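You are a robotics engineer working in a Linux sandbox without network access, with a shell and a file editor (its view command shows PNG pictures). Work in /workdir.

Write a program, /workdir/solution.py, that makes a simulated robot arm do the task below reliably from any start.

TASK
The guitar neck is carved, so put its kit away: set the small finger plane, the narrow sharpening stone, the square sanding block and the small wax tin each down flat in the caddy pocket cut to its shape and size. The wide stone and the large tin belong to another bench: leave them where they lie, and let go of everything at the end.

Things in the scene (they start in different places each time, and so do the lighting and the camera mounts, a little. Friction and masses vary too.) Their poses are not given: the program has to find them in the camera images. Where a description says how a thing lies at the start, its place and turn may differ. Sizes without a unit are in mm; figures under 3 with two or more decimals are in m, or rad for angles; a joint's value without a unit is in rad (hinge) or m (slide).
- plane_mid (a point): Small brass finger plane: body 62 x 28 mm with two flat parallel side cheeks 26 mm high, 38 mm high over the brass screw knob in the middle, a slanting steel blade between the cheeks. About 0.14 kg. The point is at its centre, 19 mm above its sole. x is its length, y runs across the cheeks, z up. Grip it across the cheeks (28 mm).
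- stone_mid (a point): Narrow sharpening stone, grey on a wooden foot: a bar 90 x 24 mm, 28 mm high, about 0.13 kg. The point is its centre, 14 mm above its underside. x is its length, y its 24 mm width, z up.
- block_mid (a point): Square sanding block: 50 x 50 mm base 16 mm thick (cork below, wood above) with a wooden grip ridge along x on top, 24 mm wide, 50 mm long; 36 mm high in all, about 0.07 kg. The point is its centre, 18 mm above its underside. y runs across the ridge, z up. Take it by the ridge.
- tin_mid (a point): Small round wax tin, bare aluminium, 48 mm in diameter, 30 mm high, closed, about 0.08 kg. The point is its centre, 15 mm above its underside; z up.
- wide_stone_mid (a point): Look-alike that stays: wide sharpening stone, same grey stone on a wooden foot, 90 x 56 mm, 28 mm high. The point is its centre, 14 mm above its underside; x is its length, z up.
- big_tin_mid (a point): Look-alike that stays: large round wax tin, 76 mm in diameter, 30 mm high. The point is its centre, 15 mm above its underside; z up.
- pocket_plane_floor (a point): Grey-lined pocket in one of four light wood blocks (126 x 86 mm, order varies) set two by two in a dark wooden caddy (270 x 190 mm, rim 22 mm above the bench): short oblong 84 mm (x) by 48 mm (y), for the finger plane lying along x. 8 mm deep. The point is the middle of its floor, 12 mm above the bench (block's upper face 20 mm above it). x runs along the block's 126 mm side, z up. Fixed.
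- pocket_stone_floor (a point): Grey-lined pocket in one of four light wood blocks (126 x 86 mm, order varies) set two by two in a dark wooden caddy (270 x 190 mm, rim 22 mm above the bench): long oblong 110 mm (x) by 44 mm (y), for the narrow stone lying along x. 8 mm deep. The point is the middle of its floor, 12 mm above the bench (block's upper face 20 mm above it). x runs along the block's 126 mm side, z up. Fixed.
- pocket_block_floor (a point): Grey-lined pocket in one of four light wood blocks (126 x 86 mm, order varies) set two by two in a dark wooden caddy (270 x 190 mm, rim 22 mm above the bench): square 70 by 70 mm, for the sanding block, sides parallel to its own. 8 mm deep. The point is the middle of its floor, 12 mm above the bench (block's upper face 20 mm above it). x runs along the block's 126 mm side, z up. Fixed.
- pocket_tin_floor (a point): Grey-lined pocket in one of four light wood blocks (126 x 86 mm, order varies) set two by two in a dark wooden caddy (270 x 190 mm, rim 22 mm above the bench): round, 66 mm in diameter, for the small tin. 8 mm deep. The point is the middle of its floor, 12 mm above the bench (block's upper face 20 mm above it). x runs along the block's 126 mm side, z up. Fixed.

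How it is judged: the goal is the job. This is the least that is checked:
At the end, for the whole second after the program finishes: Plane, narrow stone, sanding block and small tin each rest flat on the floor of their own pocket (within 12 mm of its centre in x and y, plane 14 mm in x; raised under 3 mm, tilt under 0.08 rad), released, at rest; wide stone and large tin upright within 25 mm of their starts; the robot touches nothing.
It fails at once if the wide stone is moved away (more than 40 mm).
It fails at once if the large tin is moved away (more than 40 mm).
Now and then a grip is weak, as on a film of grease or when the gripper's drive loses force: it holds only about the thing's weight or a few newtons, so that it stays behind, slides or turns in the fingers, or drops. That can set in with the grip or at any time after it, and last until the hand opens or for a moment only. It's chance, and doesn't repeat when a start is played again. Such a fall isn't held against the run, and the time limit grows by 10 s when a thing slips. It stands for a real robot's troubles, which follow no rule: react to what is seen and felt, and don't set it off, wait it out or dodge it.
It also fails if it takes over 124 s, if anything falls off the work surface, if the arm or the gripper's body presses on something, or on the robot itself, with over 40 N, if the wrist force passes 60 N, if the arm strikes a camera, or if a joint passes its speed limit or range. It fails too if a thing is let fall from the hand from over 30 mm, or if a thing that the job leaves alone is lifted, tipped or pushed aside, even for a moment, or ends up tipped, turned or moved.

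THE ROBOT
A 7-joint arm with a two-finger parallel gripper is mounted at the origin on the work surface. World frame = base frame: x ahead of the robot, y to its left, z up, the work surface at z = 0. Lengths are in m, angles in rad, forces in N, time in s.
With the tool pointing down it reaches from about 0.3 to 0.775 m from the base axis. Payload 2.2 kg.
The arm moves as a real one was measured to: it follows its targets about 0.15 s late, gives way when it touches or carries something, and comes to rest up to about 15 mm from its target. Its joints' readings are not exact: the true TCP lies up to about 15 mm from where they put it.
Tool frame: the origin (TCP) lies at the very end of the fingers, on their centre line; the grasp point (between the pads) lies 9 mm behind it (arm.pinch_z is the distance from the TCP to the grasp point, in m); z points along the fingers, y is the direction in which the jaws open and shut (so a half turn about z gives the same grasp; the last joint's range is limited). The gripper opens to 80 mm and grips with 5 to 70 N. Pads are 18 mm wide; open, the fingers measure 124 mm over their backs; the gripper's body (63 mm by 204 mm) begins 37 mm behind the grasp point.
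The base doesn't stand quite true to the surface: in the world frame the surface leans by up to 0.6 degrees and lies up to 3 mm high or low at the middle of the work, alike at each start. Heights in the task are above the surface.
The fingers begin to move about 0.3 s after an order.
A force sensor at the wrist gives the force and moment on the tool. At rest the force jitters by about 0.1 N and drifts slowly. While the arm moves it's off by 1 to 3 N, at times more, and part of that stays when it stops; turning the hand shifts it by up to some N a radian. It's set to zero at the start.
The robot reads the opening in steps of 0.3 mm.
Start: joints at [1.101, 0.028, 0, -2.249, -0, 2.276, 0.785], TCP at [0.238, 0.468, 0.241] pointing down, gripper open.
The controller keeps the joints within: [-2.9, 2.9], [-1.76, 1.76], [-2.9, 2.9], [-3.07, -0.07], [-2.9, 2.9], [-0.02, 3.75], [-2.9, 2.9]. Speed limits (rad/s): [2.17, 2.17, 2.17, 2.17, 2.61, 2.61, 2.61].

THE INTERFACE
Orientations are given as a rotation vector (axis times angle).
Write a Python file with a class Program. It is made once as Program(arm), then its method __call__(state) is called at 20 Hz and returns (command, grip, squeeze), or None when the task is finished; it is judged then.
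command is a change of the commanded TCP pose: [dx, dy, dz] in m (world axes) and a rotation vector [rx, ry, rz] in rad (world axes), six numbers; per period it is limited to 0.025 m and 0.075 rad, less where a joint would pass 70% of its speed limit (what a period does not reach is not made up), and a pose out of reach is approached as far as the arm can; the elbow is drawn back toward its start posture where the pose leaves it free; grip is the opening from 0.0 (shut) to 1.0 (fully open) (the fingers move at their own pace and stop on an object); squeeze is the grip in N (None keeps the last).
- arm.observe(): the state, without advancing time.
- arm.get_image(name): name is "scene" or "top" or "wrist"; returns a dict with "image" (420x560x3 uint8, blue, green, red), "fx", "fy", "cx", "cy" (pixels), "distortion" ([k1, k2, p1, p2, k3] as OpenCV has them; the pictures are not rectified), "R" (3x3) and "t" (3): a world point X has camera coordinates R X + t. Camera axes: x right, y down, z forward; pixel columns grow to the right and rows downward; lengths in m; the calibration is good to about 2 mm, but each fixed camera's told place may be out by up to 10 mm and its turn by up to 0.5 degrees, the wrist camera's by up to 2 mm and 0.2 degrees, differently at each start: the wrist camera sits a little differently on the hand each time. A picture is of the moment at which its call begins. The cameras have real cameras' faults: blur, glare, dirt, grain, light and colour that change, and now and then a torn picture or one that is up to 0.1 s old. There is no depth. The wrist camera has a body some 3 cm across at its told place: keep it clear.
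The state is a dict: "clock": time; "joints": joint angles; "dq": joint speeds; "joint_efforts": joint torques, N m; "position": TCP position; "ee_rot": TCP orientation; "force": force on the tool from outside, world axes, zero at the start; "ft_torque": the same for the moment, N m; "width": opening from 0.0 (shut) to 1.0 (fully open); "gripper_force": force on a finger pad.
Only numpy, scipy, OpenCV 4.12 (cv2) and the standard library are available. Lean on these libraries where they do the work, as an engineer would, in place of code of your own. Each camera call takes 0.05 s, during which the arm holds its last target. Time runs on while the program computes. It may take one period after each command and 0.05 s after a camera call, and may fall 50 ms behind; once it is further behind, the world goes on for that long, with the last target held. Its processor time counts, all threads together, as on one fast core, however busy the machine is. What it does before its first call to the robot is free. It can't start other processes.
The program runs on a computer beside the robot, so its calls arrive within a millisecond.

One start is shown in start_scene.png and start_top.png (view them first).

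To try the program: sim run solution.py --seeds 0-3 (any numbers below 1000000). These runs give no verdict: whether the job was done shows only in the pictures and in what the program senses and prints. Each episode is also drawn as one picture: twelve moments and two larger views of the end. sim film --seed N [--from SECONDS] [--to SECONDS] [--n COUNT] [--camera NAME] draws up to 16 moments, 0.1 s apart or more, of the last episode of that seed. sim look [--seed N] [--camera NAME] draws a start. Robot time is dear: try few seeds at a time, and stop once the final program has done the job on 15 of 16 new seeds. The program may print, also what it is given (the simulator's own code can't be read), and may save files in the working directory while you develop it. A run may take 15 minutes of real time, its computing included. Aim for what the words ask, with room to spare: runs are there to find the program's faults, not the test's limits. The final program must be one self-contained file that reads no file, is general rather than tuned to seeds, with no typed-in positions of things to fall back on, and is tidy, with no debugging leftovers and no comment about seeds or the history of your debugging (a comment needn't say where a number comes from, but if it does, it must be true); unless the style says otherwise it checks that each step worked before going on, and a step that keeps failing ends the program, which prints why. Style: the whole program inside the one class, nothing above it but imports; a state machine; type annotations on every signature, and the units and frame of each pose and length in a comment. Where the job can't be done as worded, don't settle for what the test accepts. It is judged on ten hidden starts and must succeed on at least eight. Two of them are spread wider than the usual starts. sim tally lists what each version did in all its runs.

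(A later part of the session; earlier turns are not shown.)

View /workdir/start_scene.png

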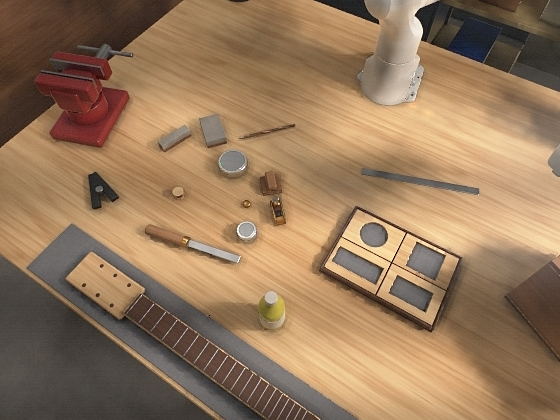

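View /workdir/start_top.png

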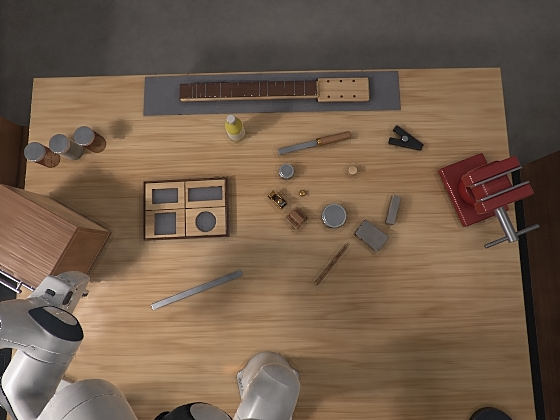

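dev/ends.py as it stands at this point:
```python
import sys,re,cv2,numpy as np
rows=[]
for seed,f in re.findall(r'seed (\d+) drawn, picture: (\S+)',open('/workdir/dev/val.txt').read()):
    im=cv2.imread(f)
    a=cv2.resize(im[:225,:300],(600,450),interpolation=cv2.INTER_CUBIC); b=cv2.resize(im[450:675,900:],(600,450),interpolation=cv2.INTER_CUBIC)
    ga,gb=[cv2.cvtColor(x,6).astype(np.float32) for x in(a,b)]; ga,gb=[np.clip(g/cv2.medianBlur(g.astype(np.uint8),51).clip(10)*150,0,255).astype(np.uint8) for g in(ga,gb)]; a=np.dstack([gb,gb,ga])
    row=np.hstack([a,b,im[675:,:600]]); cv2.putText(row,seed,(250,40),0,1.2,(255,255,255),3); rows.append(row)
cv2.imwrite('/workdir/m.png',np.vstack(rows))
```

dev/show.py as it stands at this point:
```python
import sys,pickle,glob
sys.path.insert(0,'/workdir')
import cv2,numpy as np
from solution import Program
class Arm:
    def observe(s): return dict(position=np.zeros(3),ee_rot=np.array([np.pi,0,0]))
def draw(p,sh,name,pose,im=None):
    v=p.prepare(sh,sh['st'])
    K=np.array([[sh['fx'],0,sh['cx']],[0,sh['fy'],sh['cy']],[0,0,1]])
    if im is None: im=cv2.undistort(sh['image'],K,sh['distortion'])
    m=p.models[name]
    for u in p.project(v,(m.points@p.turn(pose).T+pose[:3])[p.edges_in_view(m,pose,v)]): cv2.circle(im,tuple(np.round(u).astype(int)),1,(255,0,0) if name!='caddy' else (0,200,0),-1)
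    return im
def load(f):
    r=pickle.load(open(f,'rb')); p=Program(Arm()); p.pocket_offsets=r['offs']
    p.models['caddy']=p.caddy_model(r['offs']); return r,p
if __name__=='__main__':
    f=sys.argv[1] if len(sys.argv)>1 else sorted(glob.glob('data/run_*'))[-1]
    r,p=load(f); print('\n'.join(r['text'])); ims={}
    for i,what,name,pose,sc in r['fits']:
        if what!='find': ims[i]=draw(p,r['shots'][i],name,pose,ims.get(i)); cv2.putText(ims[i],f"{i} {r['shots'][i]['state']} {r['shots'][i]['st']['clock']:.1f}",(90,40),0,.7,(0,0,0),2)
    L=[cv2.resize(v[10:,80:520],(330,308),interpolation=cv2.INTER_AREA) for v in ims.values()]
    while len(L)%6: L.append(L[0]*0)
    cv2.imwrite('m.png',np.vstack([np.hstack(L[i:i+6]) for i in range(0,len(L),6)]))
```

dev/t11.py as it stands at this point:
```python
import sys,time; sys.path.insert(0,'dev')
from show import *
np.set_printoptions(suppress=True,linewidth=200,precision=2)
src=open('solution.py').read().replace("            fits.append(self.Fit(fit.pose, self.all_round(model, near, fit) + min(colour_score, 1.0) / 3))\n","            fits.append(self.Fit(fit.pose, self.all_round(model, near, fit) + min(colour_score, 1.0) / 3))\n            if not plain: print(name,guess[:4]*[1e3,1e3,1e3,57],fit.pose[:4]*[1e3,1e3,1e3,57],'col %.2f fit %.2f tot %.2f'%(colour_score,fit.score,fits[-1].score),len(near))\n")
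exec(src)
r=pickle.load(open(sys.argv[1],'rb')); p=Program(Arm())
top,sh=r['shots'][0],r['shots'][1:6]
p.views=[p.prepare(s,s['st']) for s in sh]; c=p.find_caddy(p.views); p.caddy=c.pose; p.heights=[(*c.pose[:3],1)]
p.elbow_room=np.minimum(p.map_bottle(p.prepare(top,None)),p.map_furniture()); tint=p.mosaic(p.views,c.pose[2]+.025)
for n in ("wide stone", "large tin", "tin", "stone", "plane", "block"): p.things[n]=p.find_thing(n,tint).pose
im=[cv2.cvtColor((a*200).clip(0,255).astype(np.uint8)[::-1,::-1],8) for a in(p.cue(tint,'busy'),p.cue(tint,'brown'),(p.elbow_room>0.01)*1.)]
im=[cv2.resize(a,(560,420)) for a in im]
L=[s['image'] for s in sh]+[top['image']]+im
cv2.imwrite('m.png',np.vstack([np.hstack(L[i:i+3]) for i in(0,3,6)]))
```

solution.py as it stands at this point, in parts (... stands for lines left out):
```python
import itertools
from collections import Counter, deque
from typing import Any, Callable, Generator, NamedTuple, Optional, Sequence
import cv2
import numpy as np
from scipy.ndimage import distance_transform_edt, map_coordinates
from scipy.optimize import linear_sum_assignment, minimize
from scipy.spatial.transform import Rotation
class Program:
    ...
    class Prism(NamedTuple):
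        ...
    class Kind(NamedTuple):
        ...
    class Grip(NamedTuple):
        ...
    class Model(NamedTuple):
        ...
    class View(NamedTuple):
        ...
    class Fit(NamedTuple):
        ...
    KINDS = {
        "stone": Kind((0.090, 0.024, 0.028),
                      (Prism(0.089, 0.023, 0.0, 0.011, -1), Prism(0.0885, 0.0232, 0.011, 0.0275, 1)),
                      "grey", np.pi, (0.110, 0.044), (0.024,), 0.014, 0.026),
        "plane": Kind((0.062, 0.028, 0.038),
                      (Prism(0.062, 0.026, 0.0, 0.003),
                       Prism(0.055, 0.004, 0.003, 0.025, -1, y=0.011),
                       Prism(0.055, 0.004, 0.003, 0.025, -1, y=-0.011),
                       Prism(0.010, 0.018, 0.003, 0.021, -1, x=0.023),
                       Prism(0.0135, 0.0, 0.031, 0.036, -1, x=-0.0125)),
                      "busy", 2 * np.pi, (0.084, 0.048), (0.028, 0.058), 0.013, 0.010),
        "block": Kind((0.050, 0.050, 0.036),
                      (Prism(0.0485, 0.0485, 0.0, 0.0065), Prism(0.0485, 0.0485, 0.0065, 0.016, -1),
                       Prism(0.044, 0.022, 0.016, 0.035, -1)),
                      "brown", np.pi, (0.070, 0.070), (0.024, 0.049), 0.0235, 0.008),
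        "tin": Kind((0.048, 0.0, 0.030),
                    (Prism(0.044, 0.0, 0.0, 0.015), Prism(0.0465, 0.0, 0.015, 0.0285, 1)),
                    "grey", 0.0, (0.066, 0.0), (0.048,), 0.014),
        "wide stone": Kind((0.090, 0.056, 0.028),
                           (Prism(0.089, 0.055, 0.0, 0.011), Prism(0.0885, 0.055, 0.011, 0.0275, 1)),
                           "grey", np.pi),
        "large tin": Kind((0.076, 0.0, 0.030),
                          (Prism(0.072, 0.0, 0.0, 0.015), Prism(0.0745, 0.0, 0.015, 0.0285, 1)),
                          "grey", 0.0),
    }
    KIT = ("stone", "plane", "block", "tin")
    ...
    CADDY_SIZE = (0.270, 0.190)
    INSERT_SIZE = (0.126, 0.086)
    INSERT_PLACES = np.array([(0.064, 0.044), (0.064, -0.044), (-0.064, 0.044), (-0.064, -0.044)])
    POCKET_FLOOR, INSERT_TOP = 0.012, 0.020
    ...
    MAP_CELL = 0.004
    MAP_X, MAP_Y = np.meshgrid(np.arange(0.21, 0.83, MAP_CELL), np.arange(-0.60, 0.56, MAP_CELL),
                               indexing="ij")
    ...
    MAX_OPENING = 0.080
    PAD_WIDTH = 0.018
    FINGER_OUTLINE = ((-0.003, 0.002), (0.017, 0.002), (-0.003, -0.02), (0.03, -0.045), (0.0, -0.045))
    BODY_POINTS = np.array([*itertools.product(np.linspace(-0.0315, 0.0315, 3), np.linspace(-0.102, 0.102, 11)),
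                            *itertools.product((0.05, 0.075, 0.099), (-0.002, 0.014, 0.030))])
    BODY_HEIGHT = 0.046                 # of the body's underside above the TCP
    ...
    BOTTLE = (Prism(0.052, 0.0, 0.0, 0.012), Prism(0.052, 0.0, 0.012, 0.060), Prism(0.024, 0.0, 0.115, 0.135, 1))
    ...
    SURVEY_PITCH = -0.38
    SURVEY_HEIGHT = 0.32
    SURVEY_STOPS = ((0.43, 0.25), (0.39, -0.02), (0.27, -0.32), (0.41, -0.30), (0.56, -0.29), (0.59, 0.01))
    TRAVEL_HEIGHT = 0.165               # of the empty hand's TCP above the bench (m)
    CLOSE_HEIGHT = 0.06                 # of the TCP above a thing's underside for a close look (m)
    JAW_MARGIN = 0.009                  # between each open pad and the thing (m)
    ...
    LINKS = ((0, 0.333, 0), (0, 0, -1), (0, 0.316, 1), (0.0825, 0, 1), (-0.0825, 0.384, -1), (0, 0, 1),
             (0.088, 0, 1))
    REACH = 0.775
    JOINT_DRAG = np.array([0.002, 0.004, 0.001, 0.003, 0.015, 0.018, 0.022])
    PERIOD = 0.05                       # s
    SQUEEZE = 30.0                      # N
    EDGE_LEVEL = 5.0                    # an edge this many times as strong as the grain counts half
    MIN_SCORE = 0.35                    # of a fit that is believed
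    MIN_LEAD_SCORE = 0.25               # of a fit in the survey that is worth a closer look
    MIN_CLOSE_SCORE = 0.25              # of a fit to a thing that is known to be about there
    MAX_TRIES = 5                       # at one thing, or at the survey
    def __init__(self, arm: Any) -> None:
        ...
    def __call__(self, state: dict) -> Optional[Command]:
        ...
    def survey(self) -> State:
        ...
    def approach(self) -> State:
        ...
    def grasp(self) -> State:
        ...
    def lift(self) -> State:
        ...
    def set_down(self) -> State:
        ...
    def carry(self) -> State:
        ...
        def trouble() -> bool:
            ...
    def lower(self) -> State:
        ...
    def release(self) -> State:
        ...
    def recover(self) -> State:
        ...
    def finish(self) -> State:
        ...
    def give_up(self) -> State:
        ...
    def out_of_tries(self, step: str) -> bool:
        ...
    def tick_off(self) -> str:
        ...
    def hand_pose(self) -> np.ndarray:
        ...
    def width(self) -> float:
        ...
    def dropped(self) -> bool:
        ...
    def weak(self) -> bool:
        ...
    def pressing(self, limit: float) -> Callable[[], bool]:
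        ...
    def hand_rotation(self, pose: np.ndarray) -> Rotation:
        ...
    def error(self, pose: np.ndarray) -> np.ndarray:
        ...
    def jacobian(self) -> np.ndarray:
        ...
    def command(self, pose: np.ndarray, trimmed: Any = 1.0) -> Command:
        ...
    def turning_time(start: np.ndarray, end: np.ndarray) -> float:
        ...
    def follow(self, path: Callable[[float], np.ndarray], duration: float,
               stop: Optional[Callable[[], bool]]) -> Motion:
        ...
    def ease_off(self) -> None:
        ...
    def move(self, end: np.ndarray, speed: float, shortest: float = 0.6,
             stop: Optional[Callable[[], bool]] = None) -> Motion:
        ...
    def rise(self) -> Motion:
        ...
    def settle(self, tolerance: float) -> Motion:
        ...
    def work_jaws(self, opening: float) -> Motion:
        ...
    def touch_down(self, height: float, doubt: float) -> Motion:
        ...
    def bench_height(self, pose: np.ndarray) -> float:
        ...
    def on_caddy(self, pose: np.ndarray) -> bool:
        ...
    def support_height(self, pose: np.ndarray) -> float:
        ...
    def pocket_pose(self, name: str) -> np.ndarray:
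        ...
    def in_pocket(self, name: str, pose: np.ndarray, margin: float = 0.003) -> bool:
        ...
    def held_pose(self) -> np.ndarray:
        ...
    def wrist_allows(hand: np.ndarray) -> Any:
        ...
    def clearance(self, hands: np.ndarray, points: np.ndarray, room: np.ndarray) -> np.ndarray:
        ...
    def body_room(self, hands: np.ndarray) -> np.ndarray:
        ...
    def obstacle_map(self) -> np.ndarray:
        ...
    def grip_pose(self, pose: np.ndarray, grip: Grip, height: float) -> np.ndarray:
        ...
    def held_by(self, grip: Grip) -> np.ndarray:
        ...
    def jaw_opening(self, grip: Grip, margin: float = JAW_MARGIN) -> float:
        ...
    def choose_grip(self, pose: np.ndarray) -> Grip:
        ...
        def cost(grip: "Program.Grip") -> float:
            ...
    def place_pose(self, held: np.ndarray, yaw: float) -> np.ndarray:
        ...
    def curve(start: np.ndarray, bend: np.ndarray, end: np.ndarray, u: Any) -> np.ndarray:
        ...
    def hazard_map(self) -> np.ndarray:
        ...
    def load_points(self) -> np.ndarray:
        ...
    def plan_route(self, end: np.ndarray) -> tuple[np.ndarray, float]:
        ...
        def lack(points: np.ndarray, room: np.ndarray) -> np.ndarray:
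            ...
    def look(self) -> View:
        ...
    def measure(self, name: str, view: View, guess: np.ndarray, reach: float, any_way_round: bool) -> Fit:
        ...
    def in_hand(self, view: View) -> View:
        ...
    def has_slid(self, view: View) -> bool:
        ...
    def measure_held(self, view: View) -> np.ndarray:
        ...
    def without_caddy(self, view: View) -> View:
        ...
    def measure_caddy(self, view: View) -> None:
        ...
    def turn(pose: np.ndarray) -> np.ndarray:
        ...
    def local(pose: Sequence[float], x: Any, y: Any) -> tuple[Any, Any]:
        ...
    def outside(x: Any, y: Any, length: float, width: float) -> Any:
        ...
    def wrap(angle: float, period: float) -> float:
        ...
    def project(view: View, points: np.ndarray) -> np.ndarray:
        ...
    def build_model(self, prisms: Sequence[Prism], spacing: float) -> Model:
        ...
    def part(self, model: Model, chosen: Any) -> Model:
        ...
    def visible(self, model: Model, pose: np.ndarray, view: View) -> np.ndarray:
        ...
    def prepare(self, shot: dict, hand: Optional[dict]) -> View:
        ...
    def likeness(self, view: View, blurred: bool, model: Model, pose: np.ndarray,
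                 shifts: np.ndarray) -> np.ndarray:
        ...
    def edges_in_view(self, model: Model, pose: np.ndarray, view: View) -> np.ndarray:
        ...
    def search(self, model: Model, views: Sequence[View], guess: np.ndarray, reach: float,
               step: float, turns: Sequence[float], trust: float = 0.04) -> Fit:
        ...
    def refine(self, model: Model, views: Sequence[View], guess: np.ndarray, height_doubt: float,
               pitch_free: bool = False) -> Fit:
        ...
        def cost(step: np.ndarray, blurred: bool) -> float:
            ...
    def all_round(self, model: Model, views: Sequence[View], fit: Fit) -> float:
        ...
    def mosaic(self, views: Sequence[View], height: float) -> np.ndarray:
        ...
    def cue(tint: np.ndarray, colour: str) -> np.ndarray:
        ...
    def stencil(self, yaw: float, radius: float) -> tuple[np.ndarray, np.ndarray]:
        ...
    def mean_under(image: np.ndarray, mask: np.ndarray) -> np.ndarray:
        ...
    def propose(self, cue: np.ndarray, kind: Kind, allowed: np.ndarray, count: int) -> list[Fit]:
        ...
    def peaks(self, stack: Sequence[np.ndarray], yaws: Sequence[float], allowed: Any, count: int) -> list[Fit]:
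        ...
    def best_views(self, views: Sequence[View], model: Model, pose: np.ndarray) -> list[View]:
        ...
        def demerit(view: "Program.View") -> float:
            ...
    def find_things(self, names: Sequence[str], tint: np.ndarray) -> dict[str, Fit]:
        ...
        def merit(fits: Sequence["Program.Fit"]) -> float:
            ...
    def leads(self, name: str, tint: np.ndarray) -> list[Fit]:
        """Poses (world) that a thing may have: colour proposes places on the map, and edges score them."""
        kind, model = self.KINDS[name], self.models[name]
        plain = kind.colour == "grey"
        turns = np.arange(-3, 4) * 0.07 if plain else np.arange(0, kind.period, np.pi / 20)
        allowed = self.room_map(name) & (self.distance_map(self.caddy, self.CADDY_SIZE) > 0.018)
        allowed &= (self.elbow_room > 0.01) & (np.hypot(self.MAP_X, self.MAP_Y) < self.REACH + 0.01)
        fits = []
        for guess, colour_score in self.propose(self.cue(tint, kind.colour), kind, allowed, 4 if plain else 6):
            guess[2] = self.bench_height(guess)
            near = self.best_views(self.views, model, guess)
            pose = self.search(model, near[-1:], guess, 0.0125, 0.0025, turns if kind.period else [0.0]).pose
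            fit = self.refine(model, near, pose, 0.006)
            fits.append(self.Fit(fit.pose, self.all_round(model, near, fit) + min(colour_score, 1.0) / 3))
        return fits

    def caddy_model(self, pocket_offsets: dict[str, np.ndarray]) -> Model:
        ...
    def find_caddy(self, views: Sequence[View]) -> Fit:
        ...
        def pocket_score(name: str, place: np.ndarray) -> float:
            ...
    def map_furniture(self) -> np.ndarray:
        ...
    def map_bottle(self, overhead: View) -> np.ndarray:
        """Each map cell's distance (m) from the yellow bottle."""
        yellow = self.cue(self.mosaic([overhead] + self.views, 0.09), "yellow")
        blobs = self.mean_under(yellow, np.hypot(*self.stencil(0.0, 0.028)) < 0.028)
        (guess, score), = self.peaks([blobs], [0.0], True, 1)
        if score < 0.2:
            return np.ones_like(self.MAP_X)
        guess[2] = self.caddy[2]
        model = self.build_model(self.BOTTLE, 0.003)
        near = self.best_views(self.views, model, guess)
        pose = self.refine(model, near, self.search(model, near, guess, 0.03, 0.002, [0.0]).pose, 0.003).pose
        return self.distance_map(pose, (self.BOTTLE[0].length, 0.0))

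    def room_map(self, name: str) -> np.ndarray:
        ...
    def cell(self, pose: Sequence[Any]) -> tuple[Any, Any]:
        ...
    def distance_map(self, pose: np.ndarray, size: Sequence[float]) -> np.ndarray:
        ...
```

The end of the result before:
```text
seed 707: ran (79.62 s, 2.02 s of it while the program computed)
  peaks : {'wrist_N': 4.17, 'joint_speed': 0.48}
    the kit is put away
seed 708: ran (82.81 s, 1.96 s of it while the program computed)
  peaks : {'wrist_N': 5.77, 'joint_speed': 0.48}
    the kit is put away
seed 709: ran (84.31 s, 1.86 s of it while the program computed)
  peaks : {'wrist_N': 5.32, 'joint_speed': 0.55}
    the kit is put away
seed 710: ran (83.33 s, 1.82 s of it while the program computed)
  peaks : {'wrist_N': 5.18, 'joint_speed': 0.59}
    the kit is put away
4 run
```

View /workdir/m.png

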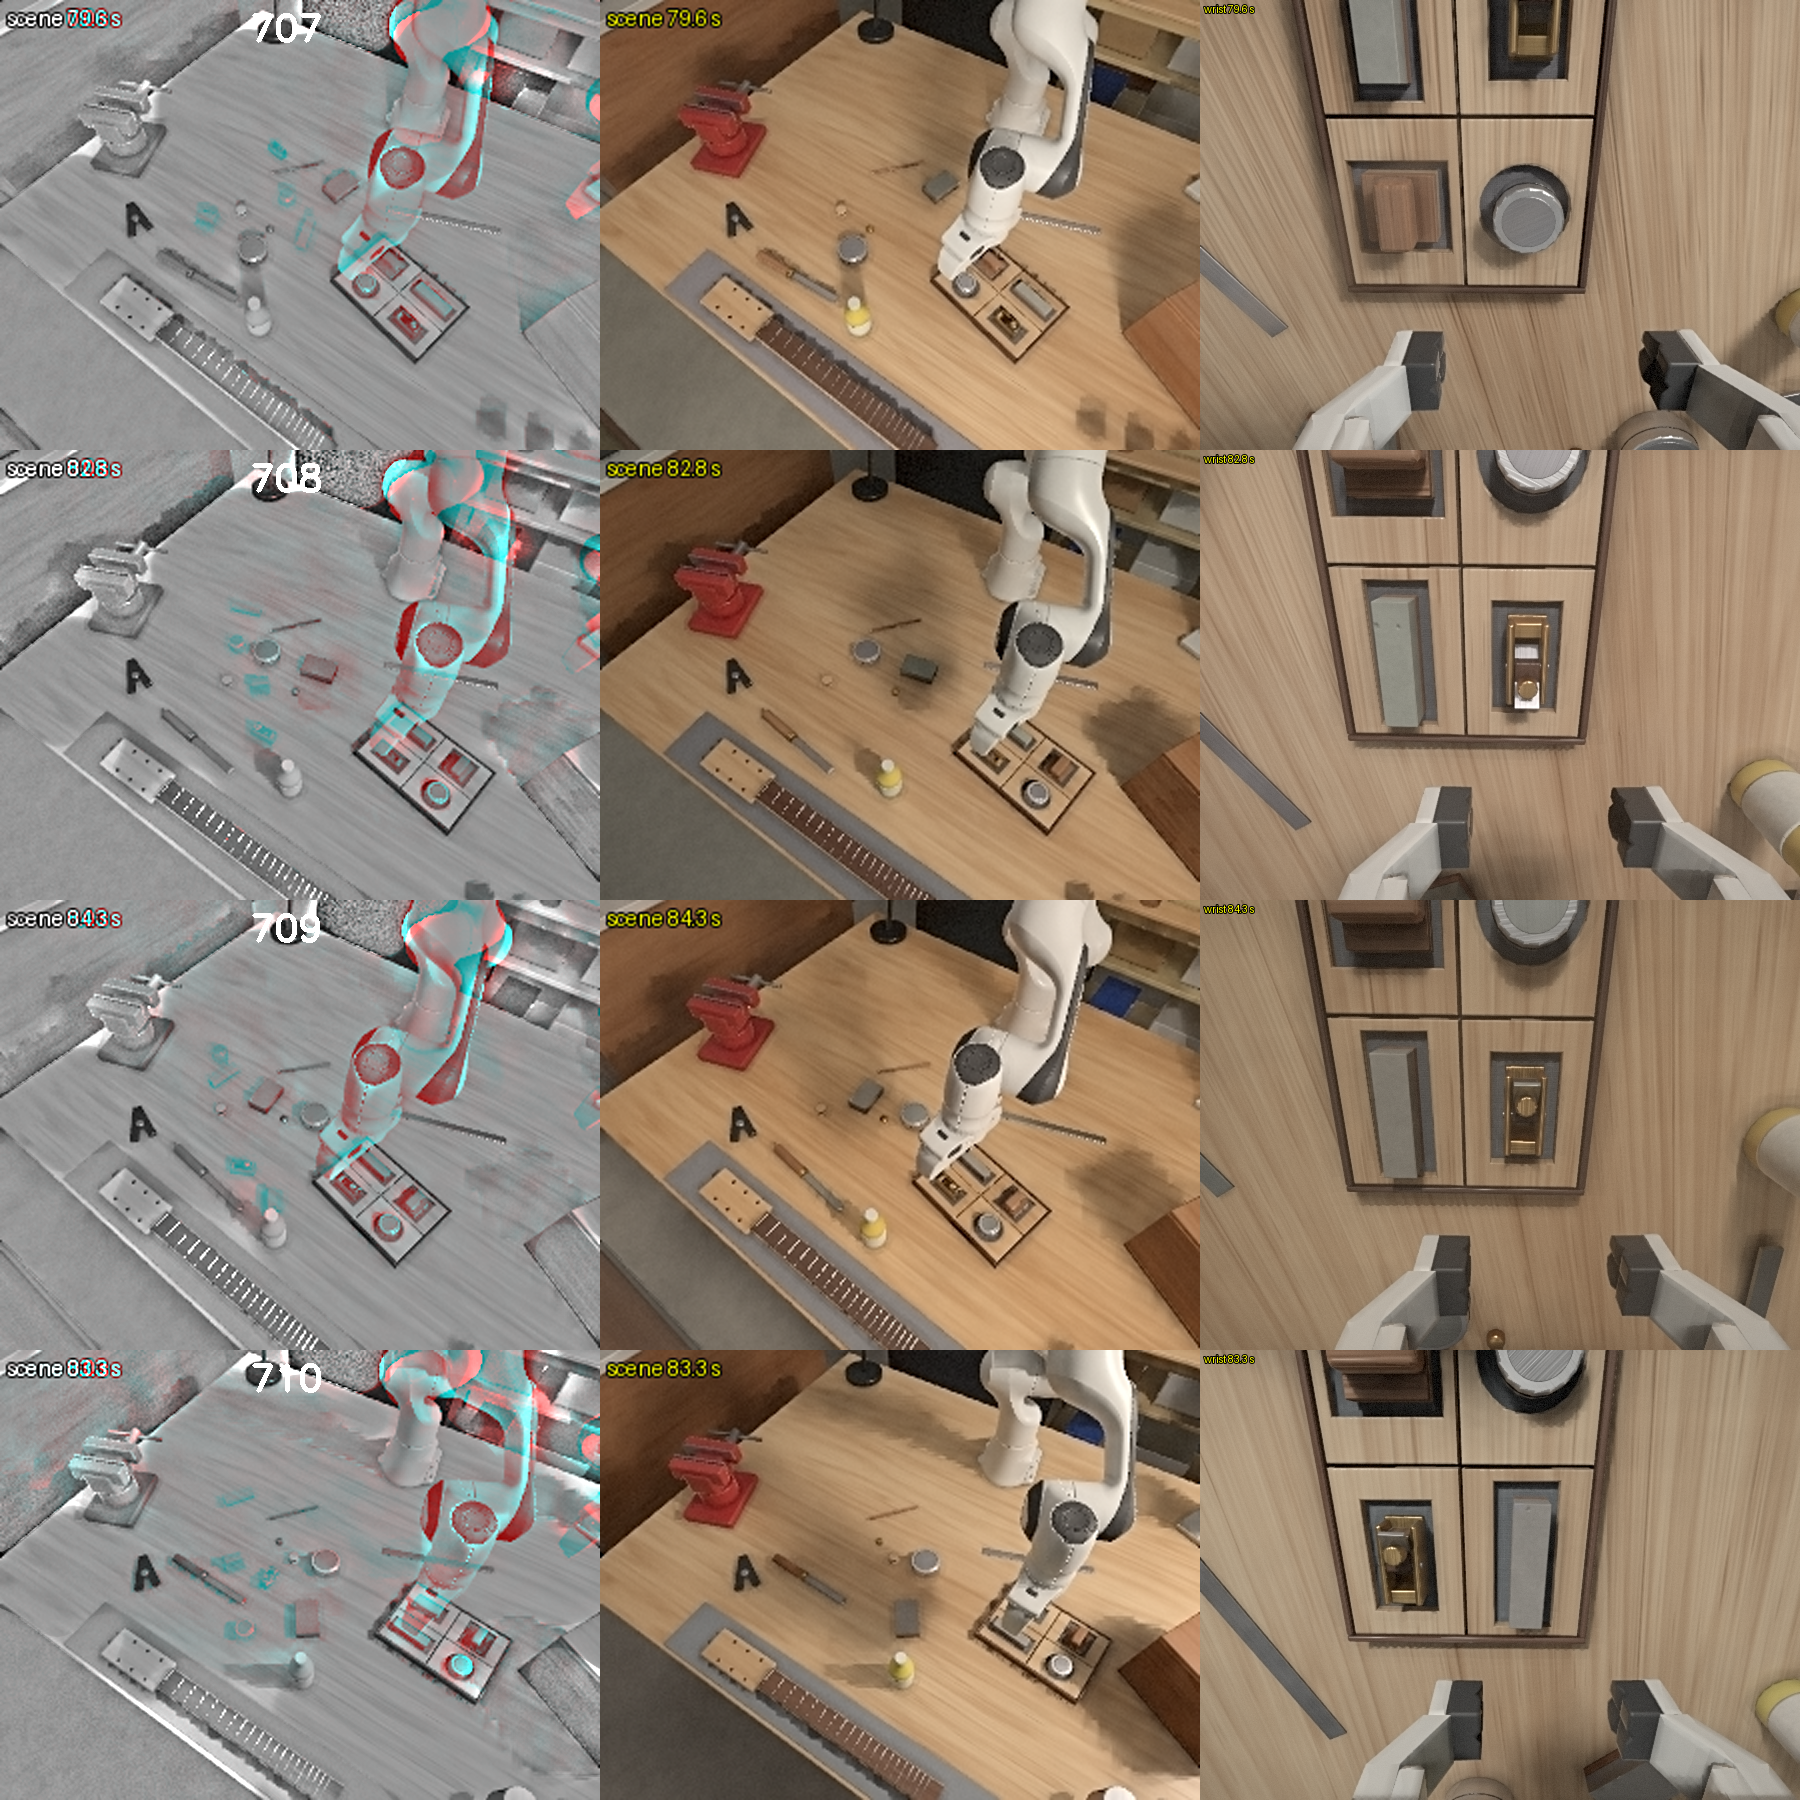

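```bash
cd /workdir && sim run solution.py --seeds 711-715 | tee dev/val.txt | grep -v -E "drawn|printed:" | sed 's/(forces.*limit)//'; python3 dev/ends.py
```

View /workdir/m.png

```text
seed 711: ran (84.23 s, 2.02 s of it while the program computed)
  peaks : {'wrist_N': 8.97, 'joint_speed': 0.61}
    giving up: the fingers met something on the way down to the stone
seed 712: ran (79.78 s, 1.98 s of it while the program computed)
  peaks : {'wrist_N': 6.23, 'joint_speed': 0.61}
    the stone has shifted in the fingers
    the kit is put away
seed 713: ran (86.11 s, 1.96 s of it while the program computed)
  peaks : {'wrist_N': 4.92, 'joint_speed': 0.59}
    the block is not held firmly
    the kit is put away
seed 714: ran (82.79 s, 2.04 s of it while the program computed)
  peaks : {'wrist_N': 4.7, 'joint_speed': 0.48}
    the kit is put away
seed 715: ran (72.96 s, 1.96 s of it while the program computed)
  peaks : {'wrist_N': 32.45, 'joint_speed': 0.59}
    giving up: the fingers met something on the way down to the tin
5 run
```

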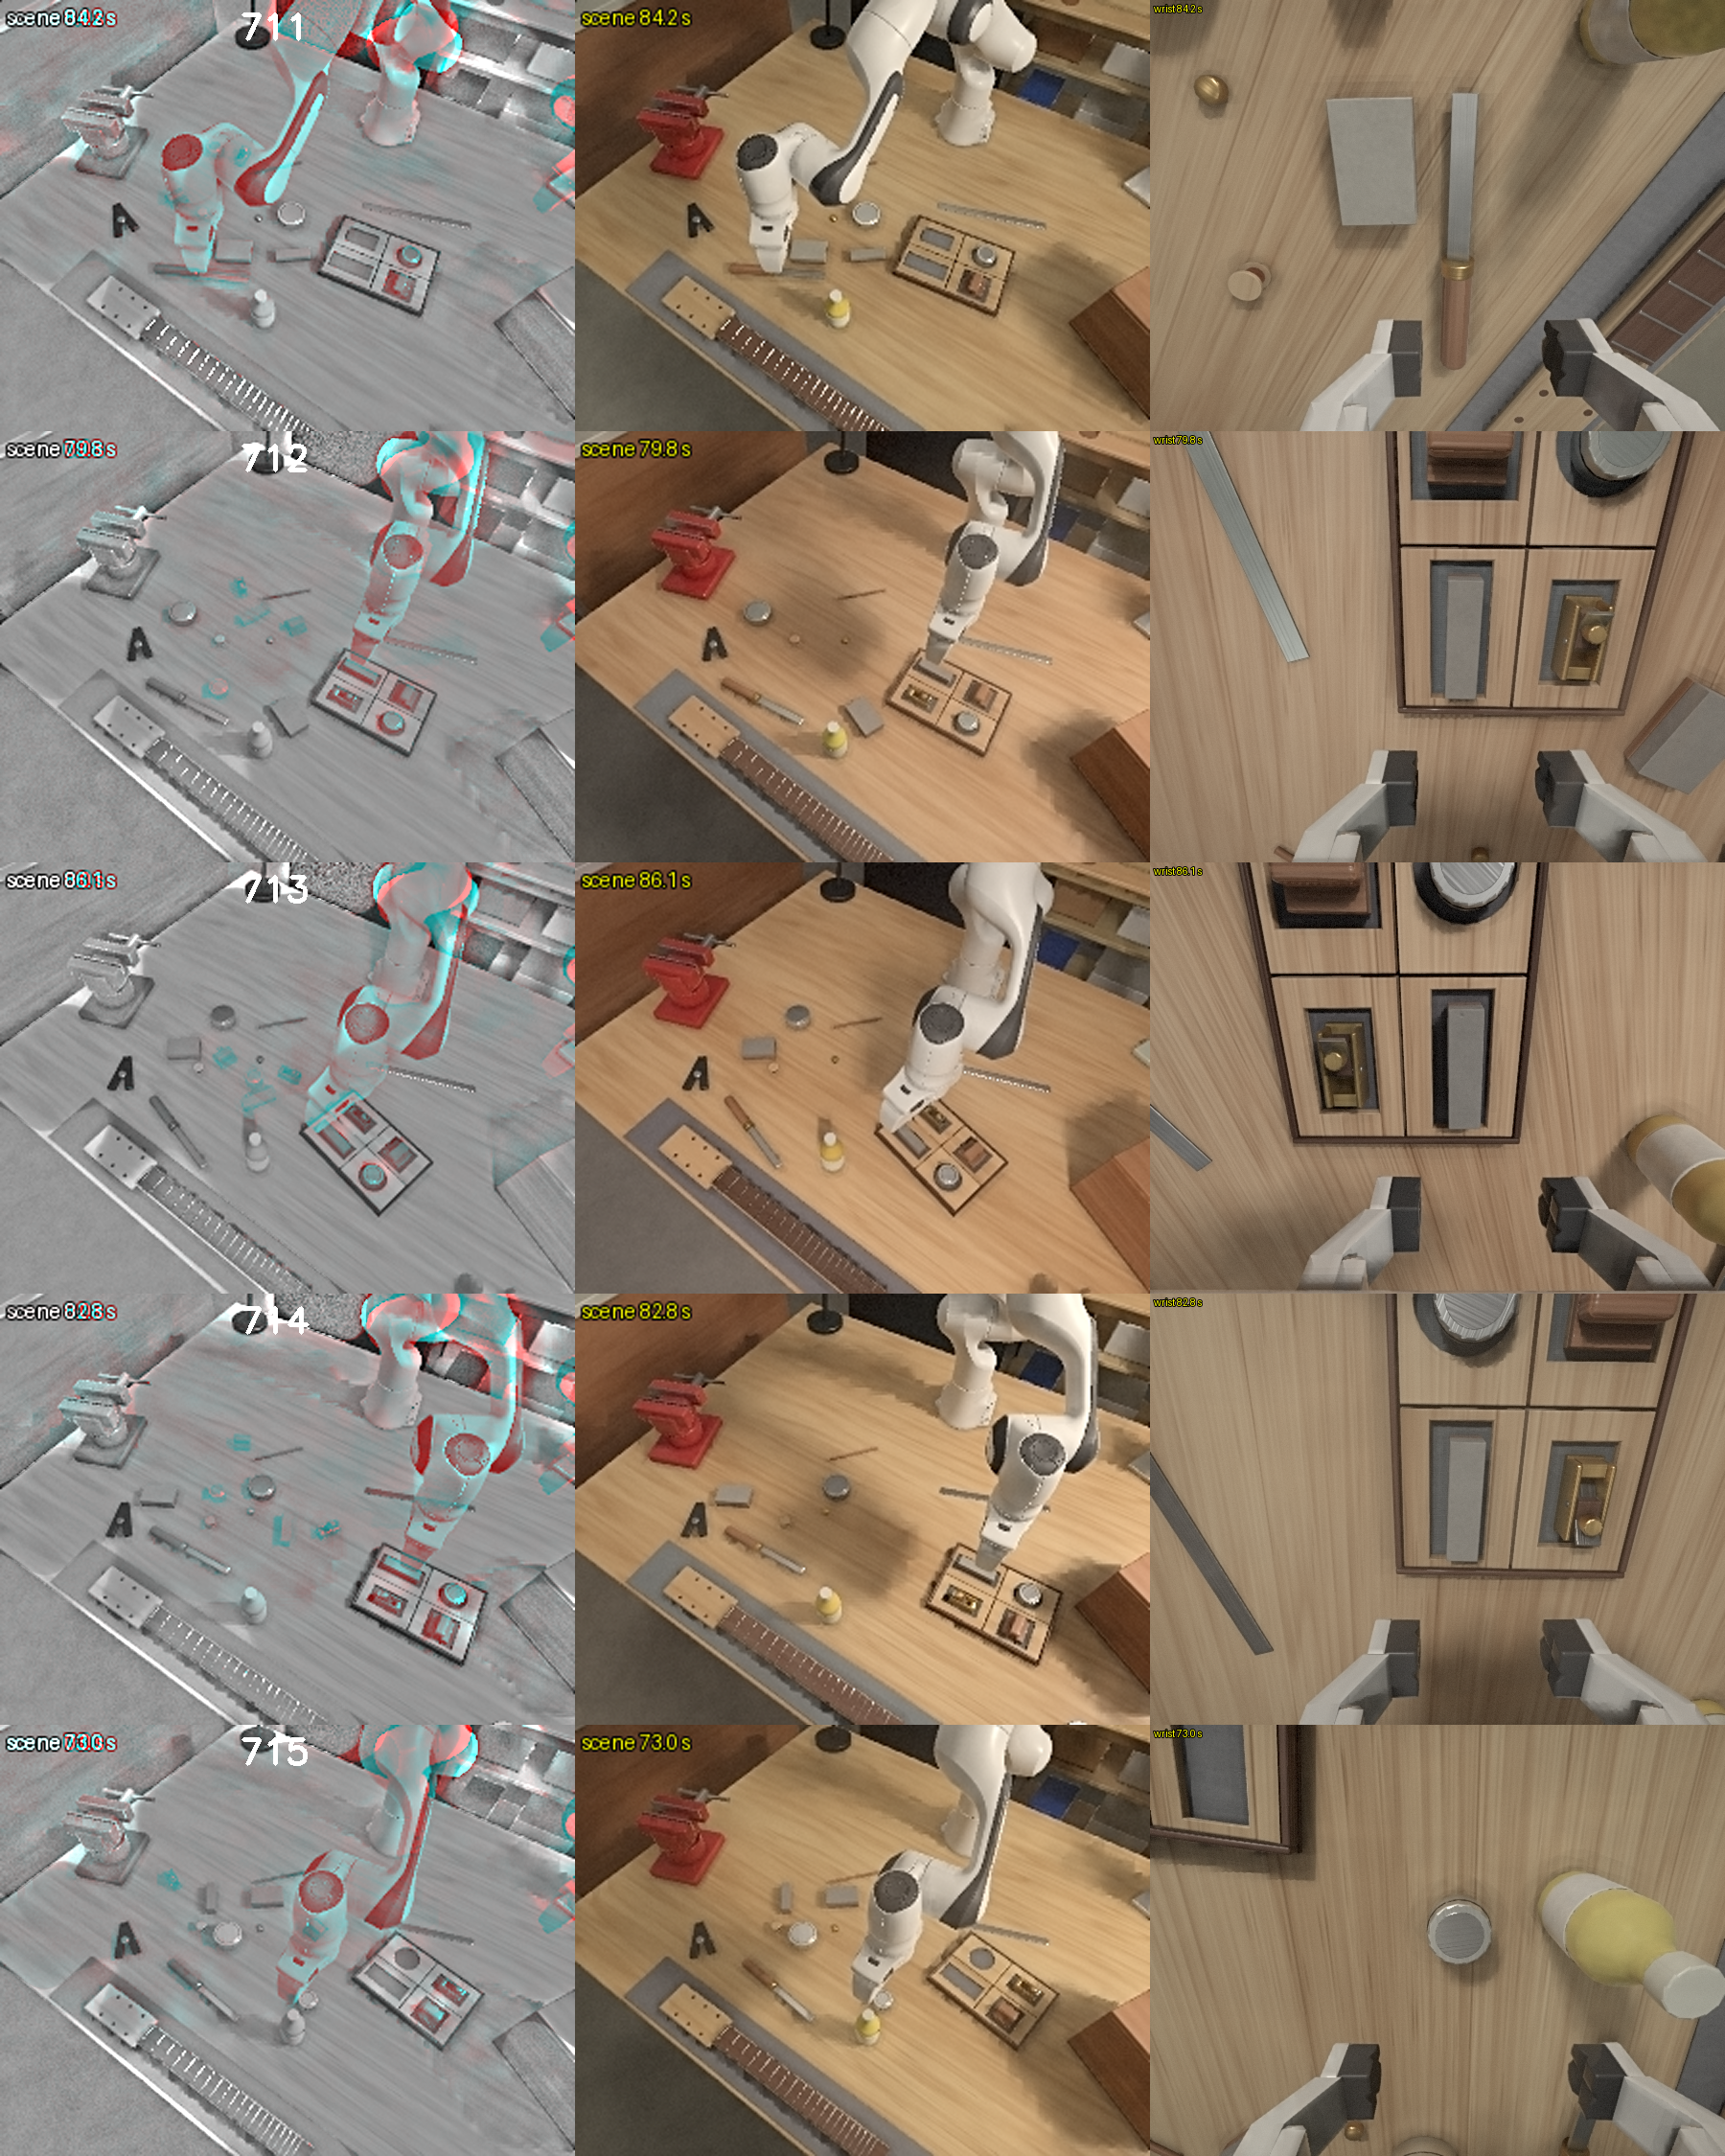

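```bash
cd /workdir && cp solution.py dev/v_700.py; (cat solution.py dev/wrap.py; tail -7 dev/surv.py) > dev/s2.py; mv dev/s2.py dev/surv.py; sed -i "s/len(s.rec\['shots'\])>=6/s.state!='survey'/" dev/surv.py; sim run dev/surv.py --seeds 711,715 > dev/out.txt; F=$(grep -o 'data/run_[0-9]*.pkl' dev/out.txt); echo $F; cat > dev/t11.py <<'E'
import sys,time; sys.path.insert(0,'dev')
from show import *
np.set_printoptions(suppress=True,linewidth=200,precision=1)
src=open('solution.py').read().replace("/ 3))\n        return fits","/ 3))\n            print(name,guess[:4]*[1e3,1e3,1e3,57],fit.pose[:4]*[1e3,1e3,1e3,57],'col %.2f fit %.2f tot %.2f'%(colour_score,fit.score,fits[-1].score),len(near))\n        return fits").replace("        return self.distance_map(pose, (self.BOT","        print('BOTTLE',guess*1e3,pose*1e3); self.yel=yellow\n        return self.distance_map(pose, (self.BOT")
exec(src); out=[]
for f in sys.argv[1:]:
    r=pickle.load(open(f,'rb')); p=Program(Arm())
    top,sh=r['shots'][0],r['shots'][1:7]
    p.views=[p.prepare(s,s['st']) for s in sh]; c=p.find_caddy(p.views); p.caddy=c.pose; p.heights=[(*c.pose[:3],1)]; print(c)
    p.elbow_room=np.minimum(p.map_bottle(p.prepare(top,None)),p.map_furniture()); tint=p.mosaic(p.views,c.pose[2]+.025)
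    p.find_things(("wide stone", "large tin", "tin", "stone"),tint)
    im=[cv2.cvtColor((a*200).clip(0,255).astype(np.uint8)[::-1,::-1],8) for a in(p.cue(tint,'grey'),getattr(p,'yel',tint[...,2]),(p.elbow_room>0.01)*1.)]
    im=[cv2.resize(a,(560,420)) for a in im]
    out.append(np.vstack([np.hstack([sh[0]['image'],sh[5]['image'],top['image']]),np.hstack(im)]))
cv2.imwrite('m.png',np.vstack(out))
E
export OMP_NUM_THREADS=1 OPENBLAS_NUM_THREADS=1; python3 dev/t11.py $F; for f in $F; do python3 -c "
import pickle;print('\n'.join(pickle.load(open('$f','rb'))['text']))"; done
```

View /workdir/m.png

```text
data/run_1799225633254858860.pkl data/run_1799225632938987284.pkl
Fit(pose=array([0.5, 0.2, 0. , 1.7, 0. ]), score=1.0155953217688671)
BOTTLE [730.   36.    4.3   0.    0. ] [745.7  22.8   6.5   0.    0. ]
wide stone [566.  -16.    4.3 134.3] [564.6 -10.7   2.4 137.5] col 0.56 fit 0.39 tot 0.54 2
wide stone [466.  -84.    4.3  89.5] [467.7 -80.1   9.2  99.3] col 0.48 fit 0.36 tot 0.42 2
wide stone [ 378.  -412.     4.3   44.8] [ 383.7 -426.5  -12.7   86.9] col 0.44 fit 0.47 tot 0.45 2
wide stone [210.  328.    4.3   0. ] [210.9 324.    4.2   2.8] col 0.40 fit 0.52 tot 0.36 1
large tin [ 382.  -412.     4.3    0. ] [ 385.  -417.3    2.1    0. ] col 0.44 fit 0.52 tot 0.47 2
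large tin [470.  -72.    4.3   0. ] [467.7 -71.1   4.7   0. ] col 0.43 fit 0.76 tot 0.92 2
large tin [574.  -16.    4.3   0. ] [574.7 -11.9   0.9   0. ] col 0.39 fit 0.29 tot 0.29 2
large tin [ 642.  -164.     4.3    0. ] [ 648.5 -164.6   -1.5    0. ] col 0.38 fit 0.42 tot 0.41 2
tin [ 382.  -404.     4.3    0. ] [ 382.2 -403.8   -1.5    0. ] col 0.86 fit 1.18 tot 1.40 2
tin [ 638.  -184.     4.3    0. ] [ 634.6 -173.9   -8.3    0. ] col 0.37 fit 0.30 tot 0.31 2
tin [578.  -28.    4.3   0. ] [579.5 -27.8  -4.4   0. ] col 0.36 fit 0.34 tot 0.36 2
tin [558.   -4.    4.3   0. ] [551.8  10.4   3.1   0. ] col 0.36 fit 0.51 tot 0.46 2
stone [250.  308.    4.3  89.5] [247.6 314.   -3.5 105.9] col 0.50 fit 0.41 tot 0.24 1
stone [ 714.  -136.     4.3  123.1] [ 721.2 -138.    -6.4  114. ] col 0.49 fit 0.70 tot 0.39 2
stone [278.  228.    4.3  89.5] [268.  229.2  -0.9 106.7] col 0.45 fit 0.40 tot 0.23 2
stone [266.  260.    4.3 123.1] [256.7 265.6  -2.  107.3] col 0.44 fit 0.33 tot 0.19 2
Fit(pose=array([0.4, 0.3, 0. , 1.4, 0. ]), score=1.058183420191875)
wide stone [630.   68.    5.2 134.3] [635.7  63.5  -5.4 116.9] col 0.60 fit 0.41 tot 0.44 2
wide stone [ 422.  -196.     5.2  134.3] [ 419.9 -186.    -1.4  127.1] col 0.59 fit 0.81 tot 0.95 2
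wide stone [ 590.  -200.     5.2  134.3] [ 592.1 -202.1    3.5  156.3] col 0.56 fit 0.42 tot 0.43 2
wide stone [ 518.  -320.     5.2   44.8] [ 524.4 -325.6    1.9   39.3] col 0.56 fit 0.77 tot 0.74 2
large tin [ 586.  -196.     5.2    0. ] [ 587.2 -194.     3.5    0. ] col 0.82 fit 1.28 tot 1.55 2
large tin [630.   68.    5.2   0. ] [633.3  71.7  -4.8   0. ] col 0.61 fit 0.42 tot 0.43 2
large tin [ 430.  -204.     5.2    0. ] [ 430.  -210.6   -3.9    0. ] col 0.50 fit 0.65 tot 0.72 2
large tin [338.  560.    5.2   0. ] [339.8 564.9   4.7   0. ] col 0.44 fit 0.19 tot 0.24 1
tin [622.   76.    5.2   0. ] [623.8  82.3   6.1   0. ] col 0.52 fit 1.00 tot 1.04 2
tin [ 530.  -300.     5.2    0. ] [ 537.6 -305.5   -3.2    0. ] col 0.52 fit 0.57 tot 0.47 2
tin [ 498.  -332.     5.2    0. ] [ 501.6 -335.2   -0.1    0. ] col 0.51 fit 0.44 tot 0.42 2
tin [742.  112.    5.2   0. ] [745.8 116.1   2.5   0. ] col 0.47 fit 0.45 tot 0.46 1
stone [ 514.  -316.     5.2   33.6] [ 514.3 -313.6    1.3   39.1] col 0.80 fit 1.08 tot 1.37 2
stone [ 746.  -112.     5.2  100.7] [ 749.8 -112.6    1.    83.2] col 0.54 fit 0.55 tot 0.29 2
stone [750.  -80.    5.2 100.7] [755.7 -75.9  -5.5  84.3] col 0.54 fit 0.53 tot 0.31 2
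stone [254.  312.    5.2 123.1] [250.1 309.5   0.6 103.4] col 0.50 fit 0.30 tot 0.21 1
0.0 -> survey stone w=80.1 err=[ 0.7 -0.7  0.3  3.6 -1.8 -3.7] z=239.7 F=[0. 0. 0.]
9.9    find caddy [465.8 196.    4.3  97.2   0. ] 1.02
9.9    find wide stone [564.6 -10.7   2.4 138.2   0. ] 0.54
9.9    find large tin [467.7 -71.1   4.7   0.    0. ] 0.92
9.9    find tin [ 382.2 -403.8   -1.5    0.     0. ] 1.40
9.9    find stone [ 721.2 -138.    -6.4  114.6    0. ] 0.39
9.9    find plane [ 360.  -317.8   -0.5   10.8    0. ] 1.14
9.9    find block [ 589.5 -382.     0.4  158.6    0. ] 0.65
9.9    grasp [-3.142, 0.0, 0.0, 0.024] room 0.076 0.221
9.9 -> approach block w=80.1 err=[  2.5  -1.7  -3.   -8.1  -9.9 -13.7] z=322.6 F=[-0.1 -0.2 -0.3]
0.0 -> survey stone w=80.1 err=[ 0.7 -0.7  0.3  3.6 -1.8 -3.7] z=239.7 F=[0. 0. 0.]
9.9    find caddy [435.  291.    5.2  80.7   0. ] 1.06
9.9    find wide stone [ 419.9 -186.    -1.4  127.7    0. ] 0.95
9.9    find large tin [ 587.2 -194.     3.5    0.     0. ] 1.55
9.9    find tin [623.8  82.3   6.1   0.    0. ] 1.04
9.9    find stone [ 514.3 -313.6    1.3   39.3    0. ] 1.37
9.9    find plane [ 524.4 -452.6    1.   244.7    0. ] 0.85
9.9    find block [434.7 -11.6   4.5  77.4   0. ] 0.95
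9.9    grasp [-3.142, 0.0, 0.0, 0.028] room 0.031 0.101
9.9 -> approach plane w=80.1 err=[  2.4  -1.4  -2.8  -8.1 -10.4 -11. ] z=322.6 F=[ 0.3 -0.  -0.1]
```

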